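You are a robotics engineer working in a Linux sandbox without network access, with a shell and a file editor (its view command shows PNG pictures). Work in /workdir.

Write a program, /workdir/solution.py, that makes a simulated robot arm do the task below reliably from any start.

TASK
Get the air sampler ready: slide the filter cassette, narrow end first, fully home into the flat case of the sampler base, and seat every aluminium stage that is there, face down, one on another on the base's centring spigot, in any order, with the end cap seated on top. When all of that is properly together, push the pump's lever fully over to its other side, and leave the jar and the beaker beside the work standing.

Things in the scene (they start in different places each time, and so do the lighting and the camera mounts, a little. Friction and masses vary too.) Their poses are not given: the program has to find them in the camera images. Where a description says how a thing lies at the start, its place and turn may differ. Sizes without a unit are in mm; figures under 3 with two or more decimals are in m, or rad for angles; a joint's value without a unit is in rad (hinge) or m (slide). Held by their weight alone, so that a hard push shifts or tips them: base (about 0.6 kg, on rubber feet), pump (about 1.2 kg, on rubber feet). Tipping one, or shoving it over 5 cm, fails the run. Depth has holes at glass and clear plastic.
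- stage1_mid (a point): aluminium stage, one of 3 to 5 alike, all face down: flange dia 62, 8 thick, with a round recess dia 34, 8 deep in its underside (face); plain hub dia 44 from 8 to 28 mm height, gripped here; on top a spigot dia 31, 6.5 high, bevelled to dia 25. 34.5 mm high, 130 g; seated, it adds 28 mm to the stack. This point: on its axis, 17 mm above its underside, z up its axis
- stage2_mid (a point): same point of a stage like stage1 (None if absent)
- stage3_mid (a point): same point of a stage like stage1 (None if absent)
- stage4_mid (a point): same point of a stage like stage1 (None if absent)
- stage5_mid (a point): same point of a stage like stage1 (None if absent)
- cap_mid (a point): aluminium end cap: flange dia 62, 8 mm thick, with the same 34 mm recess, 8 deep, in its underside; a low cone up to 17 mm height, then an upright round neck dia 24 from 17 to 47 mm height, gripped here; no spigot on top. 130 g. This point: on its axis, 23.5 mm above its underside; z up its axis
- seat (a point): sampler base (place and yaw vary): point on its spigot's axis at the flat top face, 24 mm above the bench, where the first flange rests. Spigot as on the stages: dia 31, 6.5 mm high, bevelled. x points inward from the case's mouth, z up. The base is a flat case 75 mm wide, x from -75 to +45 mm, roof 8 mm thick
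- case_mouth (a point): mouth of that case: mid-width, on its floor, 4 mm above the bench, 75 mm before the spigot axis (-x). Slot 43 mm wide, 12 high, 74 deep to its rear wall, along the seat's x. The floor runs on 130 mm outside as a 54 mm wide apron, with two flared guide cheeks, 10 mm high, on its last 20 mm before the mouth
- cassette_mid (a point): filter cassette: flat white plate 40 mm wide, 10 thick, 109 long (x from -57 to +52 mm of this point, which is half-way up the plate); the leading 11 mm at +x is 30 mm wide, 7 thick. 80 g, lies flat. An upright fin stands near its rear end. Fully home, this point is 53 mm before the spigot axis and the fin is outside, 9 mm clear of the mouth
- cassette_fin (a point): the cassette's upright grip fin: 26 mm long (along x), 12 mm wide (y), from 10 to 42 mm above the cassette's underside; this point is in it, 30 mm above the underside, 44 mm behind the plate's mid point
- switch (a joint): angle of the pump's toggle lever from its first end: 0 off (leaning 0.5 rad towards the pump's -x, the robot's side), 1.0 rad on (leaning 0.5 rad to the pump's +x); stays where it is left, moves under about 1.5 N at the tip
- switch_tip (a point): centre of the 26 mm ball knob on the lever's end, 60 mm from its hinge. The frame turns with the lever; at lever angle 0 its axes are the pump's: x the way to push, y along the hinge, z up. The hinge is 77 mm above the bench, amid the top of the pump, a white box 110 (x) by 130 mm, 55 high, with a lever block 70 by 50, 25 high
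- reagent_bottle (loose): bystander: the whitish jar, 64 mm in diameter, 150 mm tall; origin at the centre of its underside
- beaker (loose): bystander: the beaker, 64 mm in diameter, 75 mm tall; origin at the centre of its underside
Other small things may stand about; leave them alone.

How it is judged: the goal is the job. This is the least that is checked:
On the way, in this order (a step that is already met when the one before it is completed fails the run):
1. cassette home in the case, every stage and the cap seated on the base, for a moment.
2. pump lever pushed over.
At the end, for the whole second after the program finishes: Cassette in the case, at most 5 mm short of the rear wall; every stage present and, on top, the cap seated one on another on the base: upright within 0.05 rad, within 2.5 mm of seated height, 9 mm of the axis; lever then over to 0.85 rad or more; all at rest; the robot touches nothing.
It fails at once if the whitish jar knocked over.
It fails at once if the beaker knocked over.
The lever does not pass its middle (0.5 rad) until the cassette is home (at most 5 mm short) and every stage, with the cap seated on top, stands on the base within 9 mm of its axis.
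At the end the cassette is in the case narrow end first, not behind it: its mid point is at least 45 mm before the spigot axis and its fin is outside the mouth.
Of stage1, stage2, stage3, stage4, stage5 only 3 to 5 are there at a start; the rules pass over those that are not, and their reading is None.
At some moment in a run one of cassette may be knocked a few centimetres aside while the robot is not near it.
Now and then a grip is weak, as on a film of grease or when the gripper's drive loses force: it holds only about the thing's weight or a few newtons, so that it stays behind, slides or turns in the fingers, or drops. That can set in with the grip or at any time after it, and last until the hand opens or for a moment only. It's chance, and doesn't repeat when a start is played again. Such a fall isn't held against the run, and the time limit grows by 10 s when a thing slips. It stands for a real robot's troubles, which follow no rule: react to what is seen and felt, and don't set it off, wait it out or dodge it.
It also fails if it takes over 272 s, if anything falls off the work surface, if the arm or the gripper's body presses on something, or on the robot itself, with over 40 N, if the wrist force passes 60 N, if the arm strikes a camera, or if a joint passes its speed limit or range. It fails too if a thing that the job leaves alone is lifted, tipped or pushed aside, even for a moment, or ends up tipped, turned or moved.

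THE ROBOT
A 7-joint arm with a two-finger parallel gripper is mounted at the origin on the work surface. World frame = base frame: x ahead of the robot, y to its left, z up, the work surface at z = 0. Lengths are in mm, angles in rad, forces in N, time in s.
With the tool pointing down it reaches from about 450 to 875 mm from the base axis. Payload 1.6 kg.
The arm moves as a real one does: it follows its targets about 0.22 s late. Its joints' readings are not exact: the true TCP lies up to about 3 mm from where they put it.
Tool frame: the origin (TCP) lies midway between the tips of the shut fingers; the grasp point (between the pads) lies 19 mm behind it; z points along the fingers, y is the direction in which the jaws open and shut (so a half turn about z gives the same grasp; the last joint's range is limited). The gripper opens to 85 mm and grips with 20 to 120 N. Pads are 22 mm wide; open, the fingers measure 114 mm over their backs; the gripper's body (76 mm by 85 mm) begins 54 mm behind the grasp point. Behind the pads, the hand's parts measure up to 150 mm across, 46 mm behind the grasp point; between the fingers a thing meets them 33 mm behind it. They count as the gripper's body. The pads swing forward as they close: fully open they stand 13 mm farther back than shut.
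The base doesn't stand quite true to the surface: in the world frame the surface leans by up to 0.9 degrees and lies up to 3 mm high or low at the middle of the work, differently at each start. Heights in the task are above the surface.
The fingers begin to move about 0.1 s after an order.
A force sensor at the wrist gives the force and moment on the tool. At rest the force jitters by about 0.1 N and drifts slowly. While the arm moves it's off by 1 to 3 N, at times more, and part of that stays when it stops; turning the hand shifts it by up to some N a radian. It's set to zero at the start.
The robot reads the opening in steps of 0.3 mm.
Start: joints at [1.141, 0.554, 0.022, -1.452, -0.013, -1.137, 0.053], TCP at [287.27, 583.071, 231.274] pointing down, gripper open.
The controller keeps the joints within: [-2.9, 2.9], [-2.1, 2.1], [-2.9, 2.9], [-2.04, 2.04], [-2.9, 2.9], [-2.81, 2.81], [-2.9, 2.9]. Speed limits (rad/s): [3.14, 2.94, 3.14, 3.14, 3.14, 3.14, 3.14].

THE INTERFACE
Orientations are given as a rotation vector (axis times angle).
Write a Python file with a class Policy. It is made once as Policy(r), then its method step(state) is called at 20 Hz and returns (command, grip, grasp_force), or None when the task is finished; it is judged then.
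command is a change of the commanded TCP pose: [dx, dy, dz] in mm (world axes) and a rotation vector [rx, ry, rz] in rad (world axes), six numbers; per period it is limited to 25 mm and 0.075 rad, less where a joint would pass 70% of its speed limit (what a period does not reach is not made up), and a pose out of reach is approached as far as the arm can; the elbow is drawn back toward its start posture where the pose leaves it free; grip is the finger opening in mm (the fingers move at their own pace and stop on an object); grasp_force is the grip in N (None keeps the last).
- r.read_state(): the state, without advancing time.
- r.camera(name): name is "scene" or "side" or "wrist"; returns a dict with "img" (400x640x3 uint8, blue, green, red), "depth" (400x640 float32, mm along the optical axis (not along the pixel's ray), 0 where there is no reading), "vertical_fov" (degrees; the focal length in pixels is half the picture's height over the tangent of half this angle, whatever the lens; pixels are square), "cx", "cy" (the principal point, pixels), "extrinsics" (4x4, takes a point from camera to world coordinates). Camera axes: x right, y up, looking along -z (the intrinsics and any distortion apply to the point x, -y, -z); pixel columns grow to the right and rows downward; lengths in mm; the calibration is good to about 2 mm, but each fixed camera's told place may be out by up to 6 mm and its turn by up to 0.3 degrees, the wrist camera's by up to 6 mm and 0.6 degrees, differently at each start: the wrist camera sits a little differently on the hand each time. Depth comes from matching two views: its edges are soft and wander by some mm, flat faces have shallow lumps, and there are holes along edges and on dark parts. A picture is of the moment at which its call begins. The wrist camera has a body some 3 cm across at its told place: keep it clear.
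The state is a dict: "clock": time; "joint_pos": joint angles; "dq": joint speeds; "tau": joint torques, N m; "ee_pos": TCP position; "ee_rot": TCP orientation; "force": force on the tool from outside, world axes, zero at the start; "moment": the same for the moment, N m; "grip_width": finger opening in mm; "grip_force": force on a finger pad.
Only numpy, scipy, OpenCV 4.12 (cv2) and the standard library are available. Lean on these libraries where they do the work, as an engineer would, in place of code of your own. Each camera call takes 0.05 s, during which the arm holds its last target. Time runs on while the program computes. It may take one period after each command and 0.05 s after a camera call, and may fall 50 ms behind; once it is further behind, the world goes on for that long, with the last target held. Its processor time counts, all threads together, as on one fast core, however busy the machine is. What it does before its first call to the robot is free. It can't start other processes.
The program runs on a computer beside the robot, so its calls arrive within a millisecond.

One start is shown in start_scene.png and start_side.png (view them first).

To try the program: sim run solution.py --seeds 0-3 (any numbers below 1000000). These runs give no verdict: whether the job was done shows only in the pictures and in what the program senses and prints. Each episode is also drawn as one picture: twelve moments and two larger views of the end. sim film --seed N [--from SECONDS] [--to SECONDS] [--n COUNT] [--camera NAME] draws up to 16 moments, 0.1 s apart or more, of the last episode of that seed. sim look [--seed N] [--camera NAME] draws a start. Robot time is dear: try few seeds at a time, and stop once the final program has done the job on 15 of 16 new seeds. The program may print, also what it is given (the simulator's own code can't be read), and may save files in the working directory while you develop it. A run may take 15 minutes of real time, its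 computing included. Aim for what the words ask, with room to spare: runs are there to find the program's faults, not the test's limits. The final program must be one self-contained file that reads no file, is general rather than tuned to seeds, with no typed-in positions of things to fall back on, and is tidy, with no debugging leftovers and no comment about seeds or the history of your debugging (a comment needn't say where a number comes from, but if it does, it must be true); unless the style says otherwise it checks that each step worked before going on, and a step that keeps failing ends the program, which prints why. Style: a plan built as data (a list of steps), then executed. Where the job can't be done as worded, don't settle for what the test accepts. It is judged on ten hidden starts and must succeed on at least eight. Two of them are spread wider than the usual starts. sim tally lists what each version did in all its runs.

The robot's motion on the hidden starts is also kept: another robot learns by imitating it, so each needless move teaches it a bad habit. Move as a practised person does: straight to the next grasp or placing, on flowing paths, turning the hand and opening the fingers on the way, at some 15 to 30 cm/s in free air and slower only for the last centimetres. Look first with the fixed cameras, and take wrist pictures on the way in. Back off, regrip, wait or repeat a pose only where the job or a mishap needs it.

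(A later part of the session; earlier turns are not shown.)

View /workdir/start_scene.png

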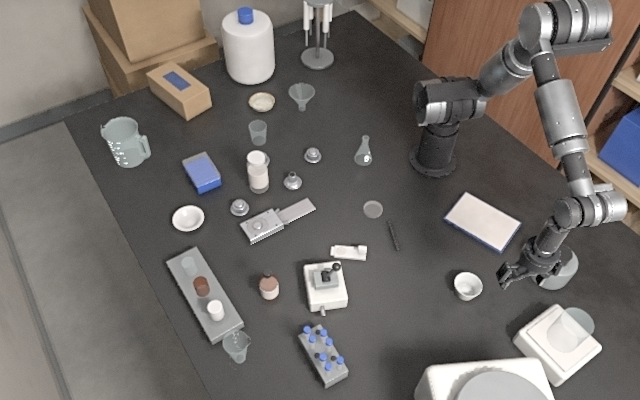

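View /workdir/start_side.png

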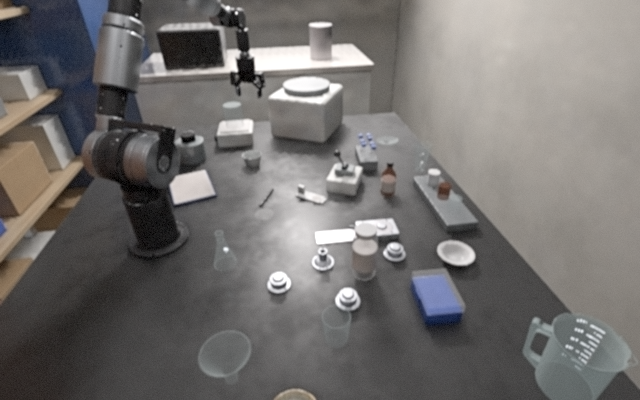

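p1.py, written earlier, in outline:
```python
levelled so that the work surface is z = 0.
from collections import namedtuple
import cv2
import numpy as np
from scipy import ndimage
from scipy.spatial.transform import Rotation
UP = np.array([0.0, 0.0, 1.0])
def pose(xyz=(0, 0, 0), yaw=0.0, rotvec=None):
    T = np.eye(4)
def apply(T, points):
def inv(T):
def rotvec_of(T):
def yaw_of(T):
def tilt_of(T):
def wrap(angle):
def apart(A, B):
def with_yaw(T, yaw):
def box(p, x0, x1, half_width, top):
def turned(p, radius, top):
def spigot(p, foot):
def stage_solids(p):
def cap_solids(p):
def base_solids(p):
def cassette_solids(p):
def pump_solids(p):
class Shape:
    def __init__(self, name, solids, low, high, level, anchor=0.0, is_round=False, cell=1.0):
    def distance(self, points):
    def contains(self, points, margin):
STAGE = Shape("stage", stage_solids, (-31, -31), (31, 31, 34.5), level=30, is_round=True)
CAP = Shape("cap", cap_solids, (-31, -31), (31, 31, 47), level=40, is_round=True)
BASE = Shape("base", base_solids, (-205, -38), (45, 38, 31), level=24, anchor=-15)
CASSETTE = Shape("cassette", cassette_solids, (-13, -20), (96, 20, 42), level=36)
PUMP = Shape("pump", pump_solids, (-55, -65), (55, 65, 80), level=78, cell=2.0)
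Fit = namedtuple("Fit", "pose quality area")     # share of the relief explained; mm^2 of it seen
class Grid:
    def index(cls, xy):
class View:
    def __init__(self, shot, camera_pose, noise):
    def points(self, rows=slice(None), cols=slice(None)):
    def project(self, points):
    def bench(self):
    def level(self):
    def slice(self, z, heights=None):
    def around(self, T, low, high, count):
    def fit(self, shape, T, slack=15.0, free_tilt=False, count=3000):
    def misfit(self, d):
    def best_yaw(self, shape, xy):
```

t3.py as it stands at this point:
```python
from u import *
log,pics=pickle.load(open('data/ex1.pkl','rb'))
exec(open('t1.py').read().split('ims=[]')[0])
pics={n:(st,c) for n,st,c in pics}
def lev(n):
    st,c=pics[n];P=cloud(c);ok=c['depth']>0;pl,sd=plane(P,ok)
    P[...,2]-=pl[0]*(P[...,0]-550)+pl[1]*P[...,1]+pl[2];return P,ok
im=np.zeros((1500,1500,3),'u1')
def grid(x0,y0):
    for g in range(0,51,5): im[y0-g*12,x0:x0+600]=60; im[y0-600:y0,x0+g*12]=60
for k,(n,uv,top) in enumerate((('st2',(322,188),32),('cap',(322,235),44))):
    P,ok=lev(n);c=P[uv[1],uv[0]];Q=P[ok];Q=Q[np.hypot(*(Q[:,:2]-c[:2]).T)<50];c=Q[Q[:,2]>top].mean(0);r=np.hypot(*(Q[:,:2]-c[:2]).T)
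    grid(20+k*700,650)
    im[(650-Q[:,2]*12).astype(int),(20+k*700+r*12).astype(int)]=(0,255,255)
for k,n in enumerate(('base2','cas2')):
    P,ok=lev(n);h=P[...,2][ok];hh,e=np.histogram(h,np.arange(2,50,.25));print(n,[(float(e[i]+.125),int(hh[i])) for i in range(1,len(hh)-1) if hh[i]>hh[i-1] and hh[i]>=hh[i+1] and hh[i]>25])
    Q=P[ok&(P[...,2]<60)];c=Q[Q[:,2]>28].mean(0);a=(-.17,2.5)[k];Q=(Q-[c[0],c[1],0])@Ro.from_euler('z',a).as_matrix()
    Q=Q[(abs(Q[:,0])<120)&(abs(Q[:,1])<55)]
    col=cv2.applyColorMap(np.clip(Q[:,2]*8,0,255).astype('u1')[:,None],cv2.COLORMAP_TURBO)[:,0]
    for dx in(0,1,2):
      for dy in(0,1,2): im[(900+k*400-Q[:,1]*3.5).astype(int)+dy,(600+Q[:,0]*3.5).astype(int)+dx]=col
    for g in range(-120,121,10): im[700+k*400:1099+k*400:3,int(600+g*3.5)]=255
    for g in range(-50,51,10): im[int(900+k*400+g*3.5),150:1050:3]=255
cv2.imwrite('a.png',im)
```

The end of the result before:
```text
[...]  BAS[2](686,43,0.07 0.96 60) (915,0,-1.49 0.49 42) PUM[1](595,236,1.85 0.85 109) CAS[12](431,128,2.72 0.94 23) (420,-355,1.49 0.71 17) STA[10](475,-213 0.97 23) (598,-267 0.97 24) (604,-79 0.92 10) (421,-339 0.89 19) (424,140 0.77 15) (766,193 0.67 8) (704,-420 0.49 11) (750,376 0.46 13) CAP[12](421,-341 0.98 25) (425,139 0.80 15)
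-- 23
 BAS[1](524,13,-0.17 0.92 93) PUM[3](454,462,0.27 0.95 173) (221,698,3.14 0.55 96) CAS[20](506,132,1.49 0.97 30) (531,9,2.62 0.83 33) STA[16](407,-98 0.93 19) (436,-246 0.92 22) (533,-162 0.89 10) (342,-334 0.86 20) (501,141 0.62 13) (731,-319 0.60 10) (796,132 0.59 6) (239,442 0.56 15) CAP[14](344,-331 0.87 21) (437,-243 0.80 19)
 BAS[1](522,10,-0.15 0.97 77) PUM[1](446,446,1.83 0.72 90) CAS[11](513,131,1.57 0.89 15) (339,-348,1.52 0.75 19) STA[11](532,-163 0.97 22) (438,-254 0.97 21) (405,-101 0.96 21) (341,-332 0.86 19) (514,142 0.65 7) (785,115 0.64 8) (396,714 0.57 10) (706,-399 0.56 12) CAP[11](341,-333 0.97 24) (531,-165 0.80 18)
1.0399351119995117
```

```bash
cd /workdir; cat >> p1.py <<'E'


def mode(values, guess, span=9.0):
    """The most frequent value near a guess."""
    counts, edges = np.histogram(values, np.arange(guess - span, guess + span, 0.2))
    x = edges[np.argmax(np.convolve(counts, np.ones(4), "same"))]
    for _ in range(3):
        x = values[abs(values - x) < 0.6].mean()
    return x


def mount_correction(view, tool, width):
    """The shift, in the tool frame, that puts the open pads where the wrist camera should see them."""
    P, ok = view.points()
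    P = apply(inv(tool), P[ok & (view.depth < 170)])
    corners = []
    for side in (-1, 1):
        pad = P[(abs(P[:, 2] + 32) < 9) & (P[:, 1] * side > 30)]
        y = mode(pad[:, 1], side * width / 2)
        x = mode(pad[abs((pad[:, 1] - y) * side - 3.5) < 2.5, 0], 11)
        z = mode(P[(abs((P[:, 1] - y) * side - 3.5) < 2.5) & (abs(P[:, 0] - x + 4) < 3), 2], -51)
        corners.append((x, y, z))
    middle, across = np.mean(corners, 0), np.subtract(*corners[::-1]) / width
    return pose((11, 0, -51), rotvec=(-across[2], 0, across[0])) @ pose(-middle)
E
cat > t5.py <<'E'
from p1 import *
import pickle,time
log,pics=pickle.load(open('data/ex1.pkl','rb'))
pics={n:(st,c) for n,st,c in pics}
tool=lambda st:pose(st['ee_pos'],rotvec=st['ee_rot'])
st,c=pics['g85'];C=mount_correction(View(c,c['extrinsics'],.6),tool(st),st['grip_width']);print(C.round(4))
ims=[]
def circ(r,z): a=np.linspace(0,6.283,40);return np.c_[r*np.cos(a),r*np.sin(a),0*a+z]
def rect(x0,x1,w,z): return np.concatenate([np.linspace(a,b,12) for a,b in zip([(x0,-w,z),(x1,-w,z),(x1,w,z),(x0,w,z)],[(x1,-w,z),(x1,w,z),(x0,w,z),(x0,-w,z)])])
OUT={STAGE:np.r_[circ(31,8),circ(22,28),circ(12.5,34.5)],CAP:np.r_[circ(31,8),circ(12,47)],BASE:np.r_[rect(-75,45,37.5,24),circ(12.5,30.5),rect(-205,-75,27,4)],CASSETTE:np.r_[rect(-13,85,20,10),rect(-13,13,6,42),rect(85,96,15,7)],PUMP:rect(-55,55,65,55)}
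for n,sh,g in (('pump',CASSETTE,(341,288,2.53)),('cas',CASSETTE,(341,288,2.53)),('cas2',CASSETTE,(341,288,2.53)),('pump',BASE,(602,126,-.24)),('base',BASE,(602,126,-.24)),('base2',BASE,(602,126,-.24)),('st',STAGE,(520,-131,0)),('st2',STAGE,(520,-131,0)),('st',STAGE,(474,-224,0)),('st2',STAGE,(474,-224,0)),('cap',STAGE,(474,-224,0)),('st',CAP,(360,-269,0)),('cap',CAP,(360,-269,0)),('pump',PUMP,(489,463,.64))):
    st,c=pics[n];v=View(c,tool(st)@C@inv(tool(st))@c['extrinsics'],.6)
    t=time.time();f=v.fit(sh,pose((g[0]+5,g[1]-5,0),g[2]),free_tilt=True,count=6000);f=v.fit(sh,f.pose,slack=3,free_tilt=True,count=6000);t=time.time()-t
    print(n,sh.name,f.pose[:3,3].round(2),round(yaw_of(f.pose),4),np.degrees(f.pose[:2,2]).round(2),round(f.quality,2),int(f.area),round(t,3))
    uv=v.project(apply(f.pose,OUT[sh]));im=cv2.resize(c['img'],None,fx=3,fy=3,interpolation=cv2.INTER_CUBIC)
    for p in uv: cv2.circle(im,(int(round(p[0]*3+1)),int(round(p[1]*3+1))),1,(0,0,255),-1)
    m=np.clip(uv,0,(640,400)).mean(0)*3
    if n!='pump' and n!='st': ims.append(cv2.getRectSubPix(im,(500,800),tuple(m)))
cv2.imwrite('a.png',np.vstack([np.hstack(ims[:4]),np.hstack(ims[4:8])]))
E
OMP_NUM_THREADS=1 python3 t5.py
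```

View /workdir/a.png

```text
[[ 1.0000e+00 -2.4000e-03 -0.0000e+00  3.2368e+00]
 [ 2.4000e-03  9.9990e-01  1.0200e-02 -3.0947e+00]
 [-0.0000e+00 -1.0200e-02  9.9990e-01  1.6062e+00]
 [ 0.0000e+00  0.0000e+00  0.0000e+00  1.0000e+00]]
pump cassette [347.73 279.55   4.32] 2.5167 [0.53 0.1 ] 0.93 4606 0.054
cas cassette [348.8  280.45   4.22] 2.5162 [ 0.12 -0.49] 0.94 5071 0.132
cas2 cassette [348.88 280.73   4.62] 2.5127 [ 0.08 -0.51] 0.95 5332 0.079
pump base [610.48 122.26   3.03] -0.1898 [ 0.21 -0.01] 0.92 11841 0.044
base base [609.49 123.97   3.15] -0.1898 [ 0.06 -0.4 ] 0.95 12693 0.053
base2 base [609.44 123.81   3.15] -0.1903 [ 0.17 -0.42] 0.96 13119 0.076
st stage [ 5.2880e+02 -1.3647e+02  3.4000e-01] 0.0 [ 0.23 -0.41] 0.94 3510 0.106
st2 stage [ 528.54 -136.42    0.65] 0.0 [ 0.24 -0.41] 0.95 3032 0.078
st stage [ 4.8599e+02 -2.2867e+02 -1.5000e-01] 0.0 [ 0.22 -0.37] 0.94 3510 0.1
st2 stage [ 4.8589e+02 -2.2886e+02  2.1000e-01] 0.0 [ 0.33 -0.33] 0.94 3705 0.07
cap stage [ 4.8682e+02 -2.2794e+02 -3.4000e-01] 0.0 [ 0.15 -0.43] 0.95 4270 0.077
st cap [ 3.7200e+02 -2.7551e+02  2.1000e-01] 0.0001 [ 0.71 -0.39] 0.84 3571 0.06
cap cap [ 3.7273e+02 -2.7459e+02 -1.3000e-01] 0.0 [ 0.22 -0.51] 0.86 2672 0.037
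pump pump [497.66 461.29   5.24] 0.6534 [-0.04 -0.44] 0.89 10239 0.044
```

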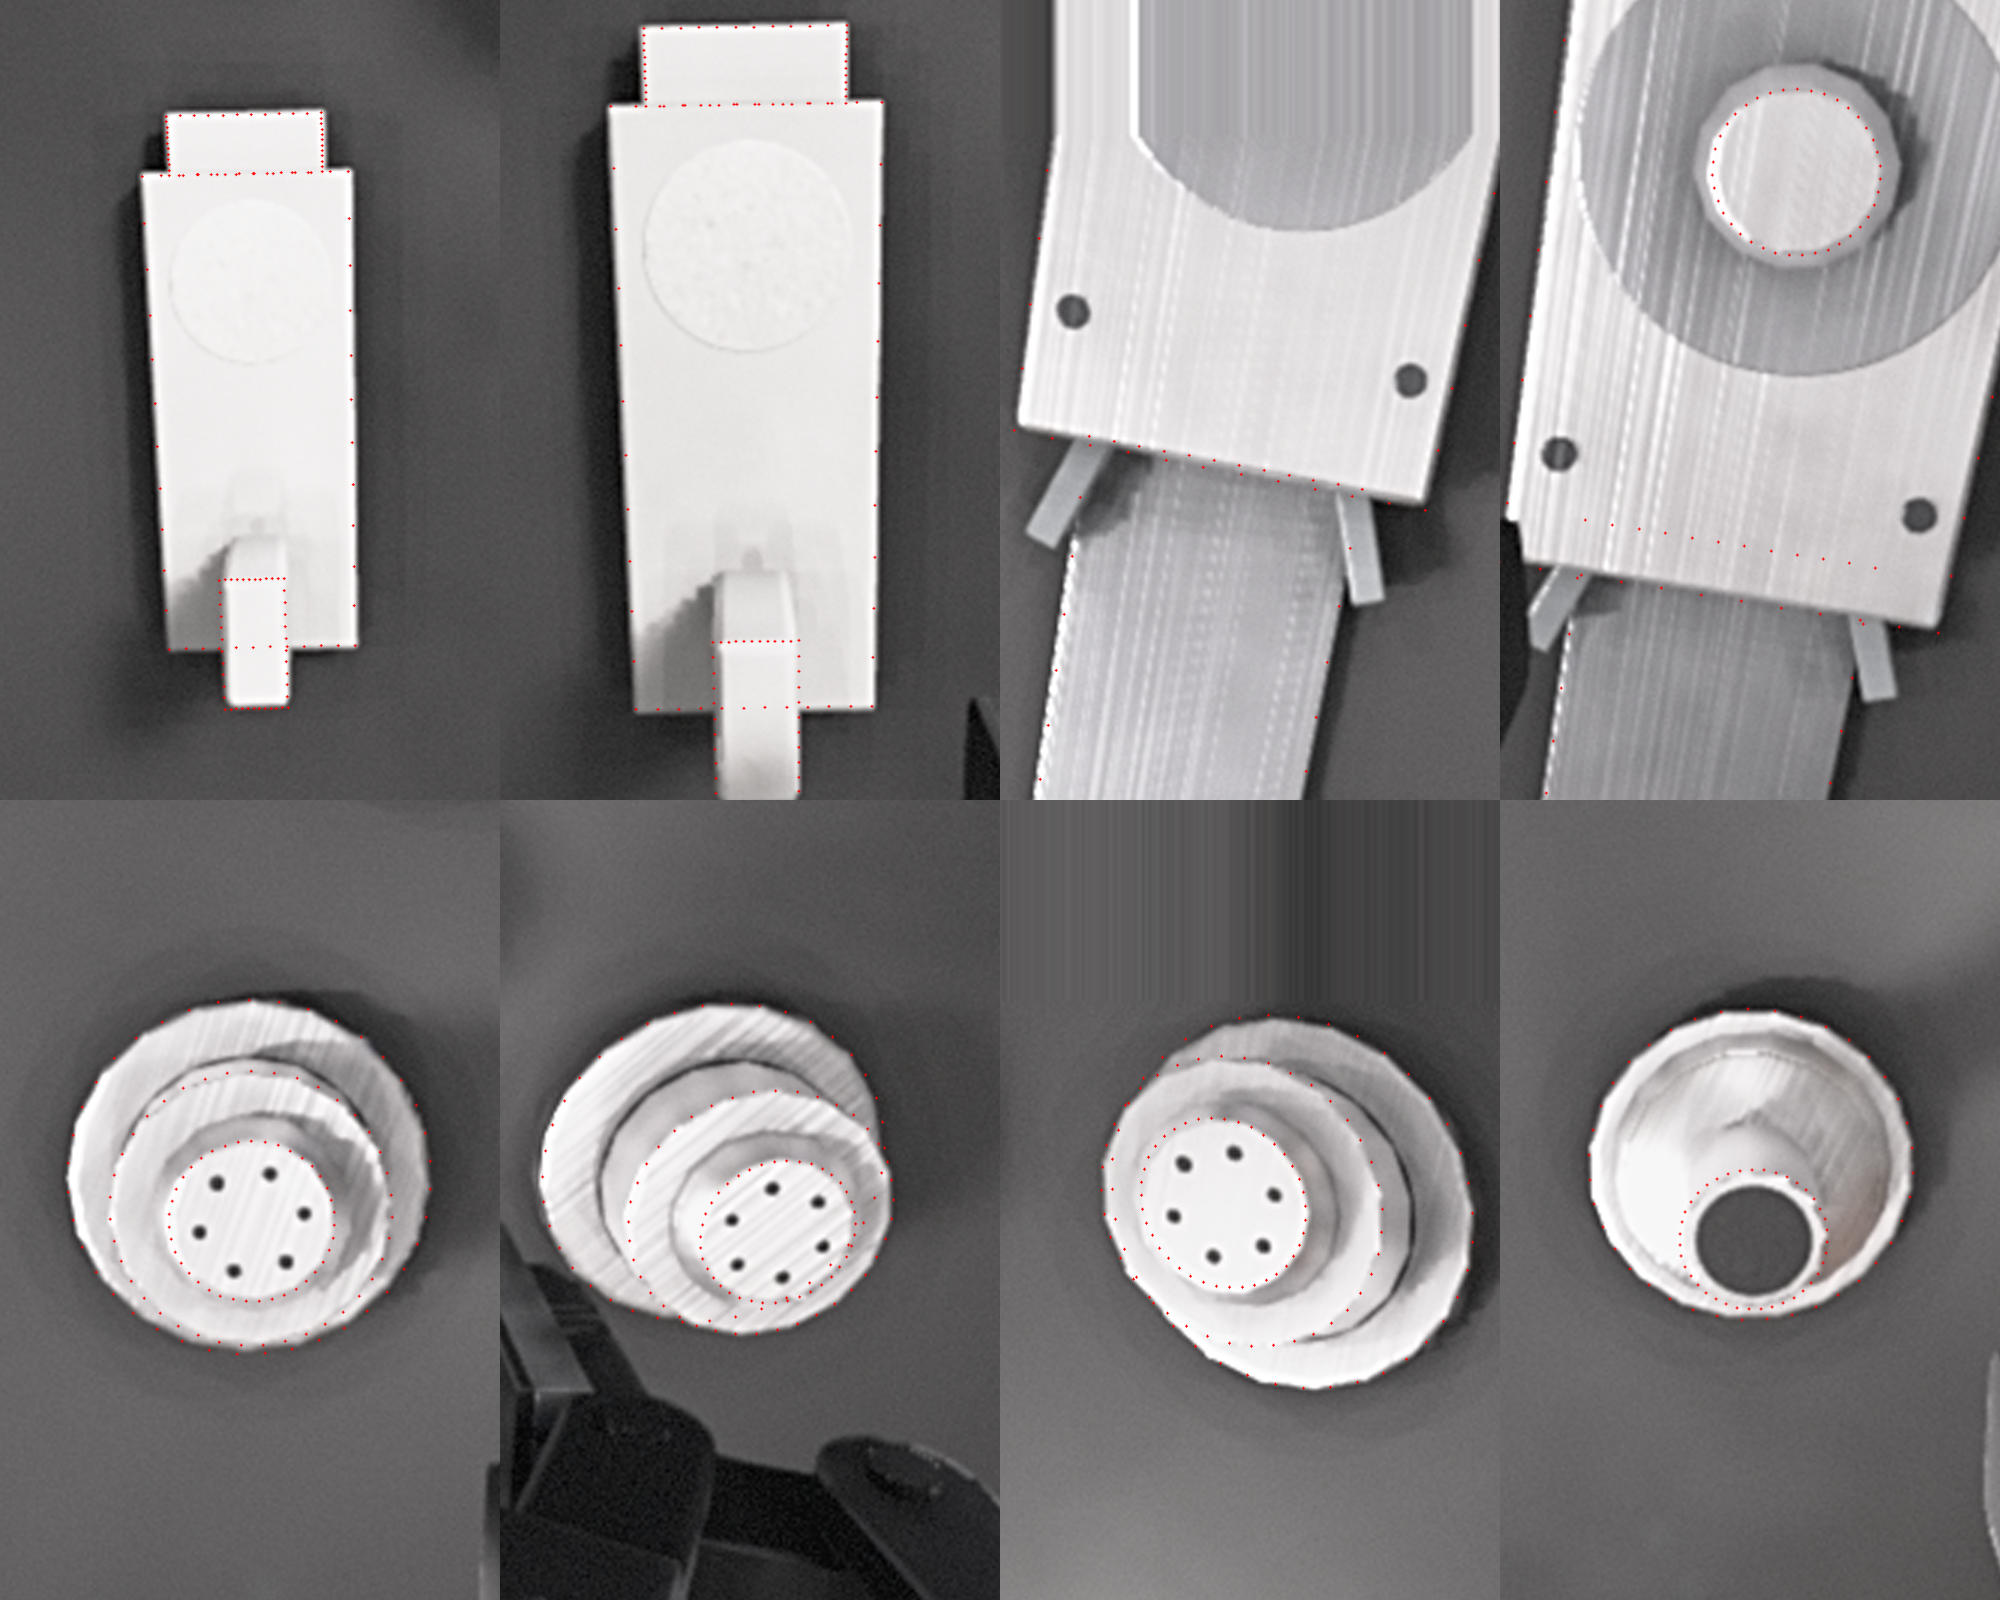

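```bash
cd /workdir; cat > t6.py <<'E'
exec(open('t5.py').read().split('for n,sh,g')[0])
for n,(st,c) in pics.items():
    M=inv(tool(st))@c['extrinsics'];print(n,M[:3,3].round(2),rotvec_of(M).round(4))
im=np.zeros((800,1900,3),'u1')
for k,(n,sh,g) in enumerate((('st2',STAGE,(528.5,-136.4,0)),('cap',CAP,(372.7,-274.6,0)),('pump',PUMP,(497.6,461.3,.65)))):
    st,c=pics[n];v=View(c,tool(st)@C@inv(tool(st))@c['extrinsics'],.6)
    f=v.fit(sh,pose((g[0],g[1],0),g[2]),free_tilt=True,count=6000)
    P,ok=v.points();Q=apply(inv(f.pose),P[ok]);x0=20+k*560
    if sh is PUMP:
        Q=Q[(abs(Q[:,1])<8)&(abs(Q[:,0])<70)&(Q[:,2]<150)]
        for g in range(0,151,10): im[780-g*5,x0:x0+700]=60; im[30:780,x0+g*5 if g<150 else x0]=60
        im[(780-Q[:,2]*5).astype(int).clip(0,799),(x0+350+Q[:,0]*5).astype(int)]=(0,255,255);continue
    r=np.hypot(Q[:,0],Q[:,1]);m=(r<36)&(Q[:,2]<50)&(Q[:,0]>0);Q=Q[m];r=r[m]
    for g in range(0,51,5): im[780-g*14,x0:x0+500]=60; im[80:780,x0+min(g,35)*14]=60
    im[(780-Q[:,2]*14).astype(int).clip(0,799),(x0+r*14).astype(int)]=(0,255,255)
cv2.imwrite('a.png',im)
E
python3 t6.py
```

View /workdir/a.png

```text
[[ 1.0000e+00 -2.4000e-03 -0.0000e+00  3.2368e+00]
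 [ 2.4000e-03  9.9990e-01  1.0200e-02 -3.0947e+00]
 [-0.0000e+00 -1.0200e-02  9.9990e-01  1.6062e+00]
 [ 0.0000e+00  0.0000e+00  0.0000e+00  1.0000e+00]]
g85 [  70.68   10.18 -143.21] [2.0704 2.0718 0.2915]
g66 [  70.67   10.14 -143.23] [2.0705 2.0716 0.2915]
g44 [  70.68   10.19 -143.18] [2.0703 2.0717 0.2915]
g30 [  70.69   10.14 -143.18] [2.0704 2.0717 0.2915]
g12 [  70.67   10.18 -143.23] [2.0704 2.0717 0.2915]
g0 [  70.68   10.19 -143.18] [2.0704 2.0717 0.2915]
pump [  70.67   10.18 -143.21] [2.0704 2.0716 0.2915]
cas [  70.69   10.18 -143.18] [2.0704 2.0717 0.2916]
cas2 [  70.67   10.19 -143.19] [2.0704 2.0717 0.2915]
base [  70.68   10.18 -143.17] [2.0704 2.0717 0.2915]
base2 [  70.68   10.2  -143.19] [2.0704 2.0717 0.2915]
st [  70.67   10.15 -143.19] [2.0704 2.0716 0.2916]
st2 [  70.68   10.17 -143.2 ] [2.0703 2.0717 0.2916]
cap [  70.68   10.18 -143.2 ] [2.0704 2.0717 0.2916]
```

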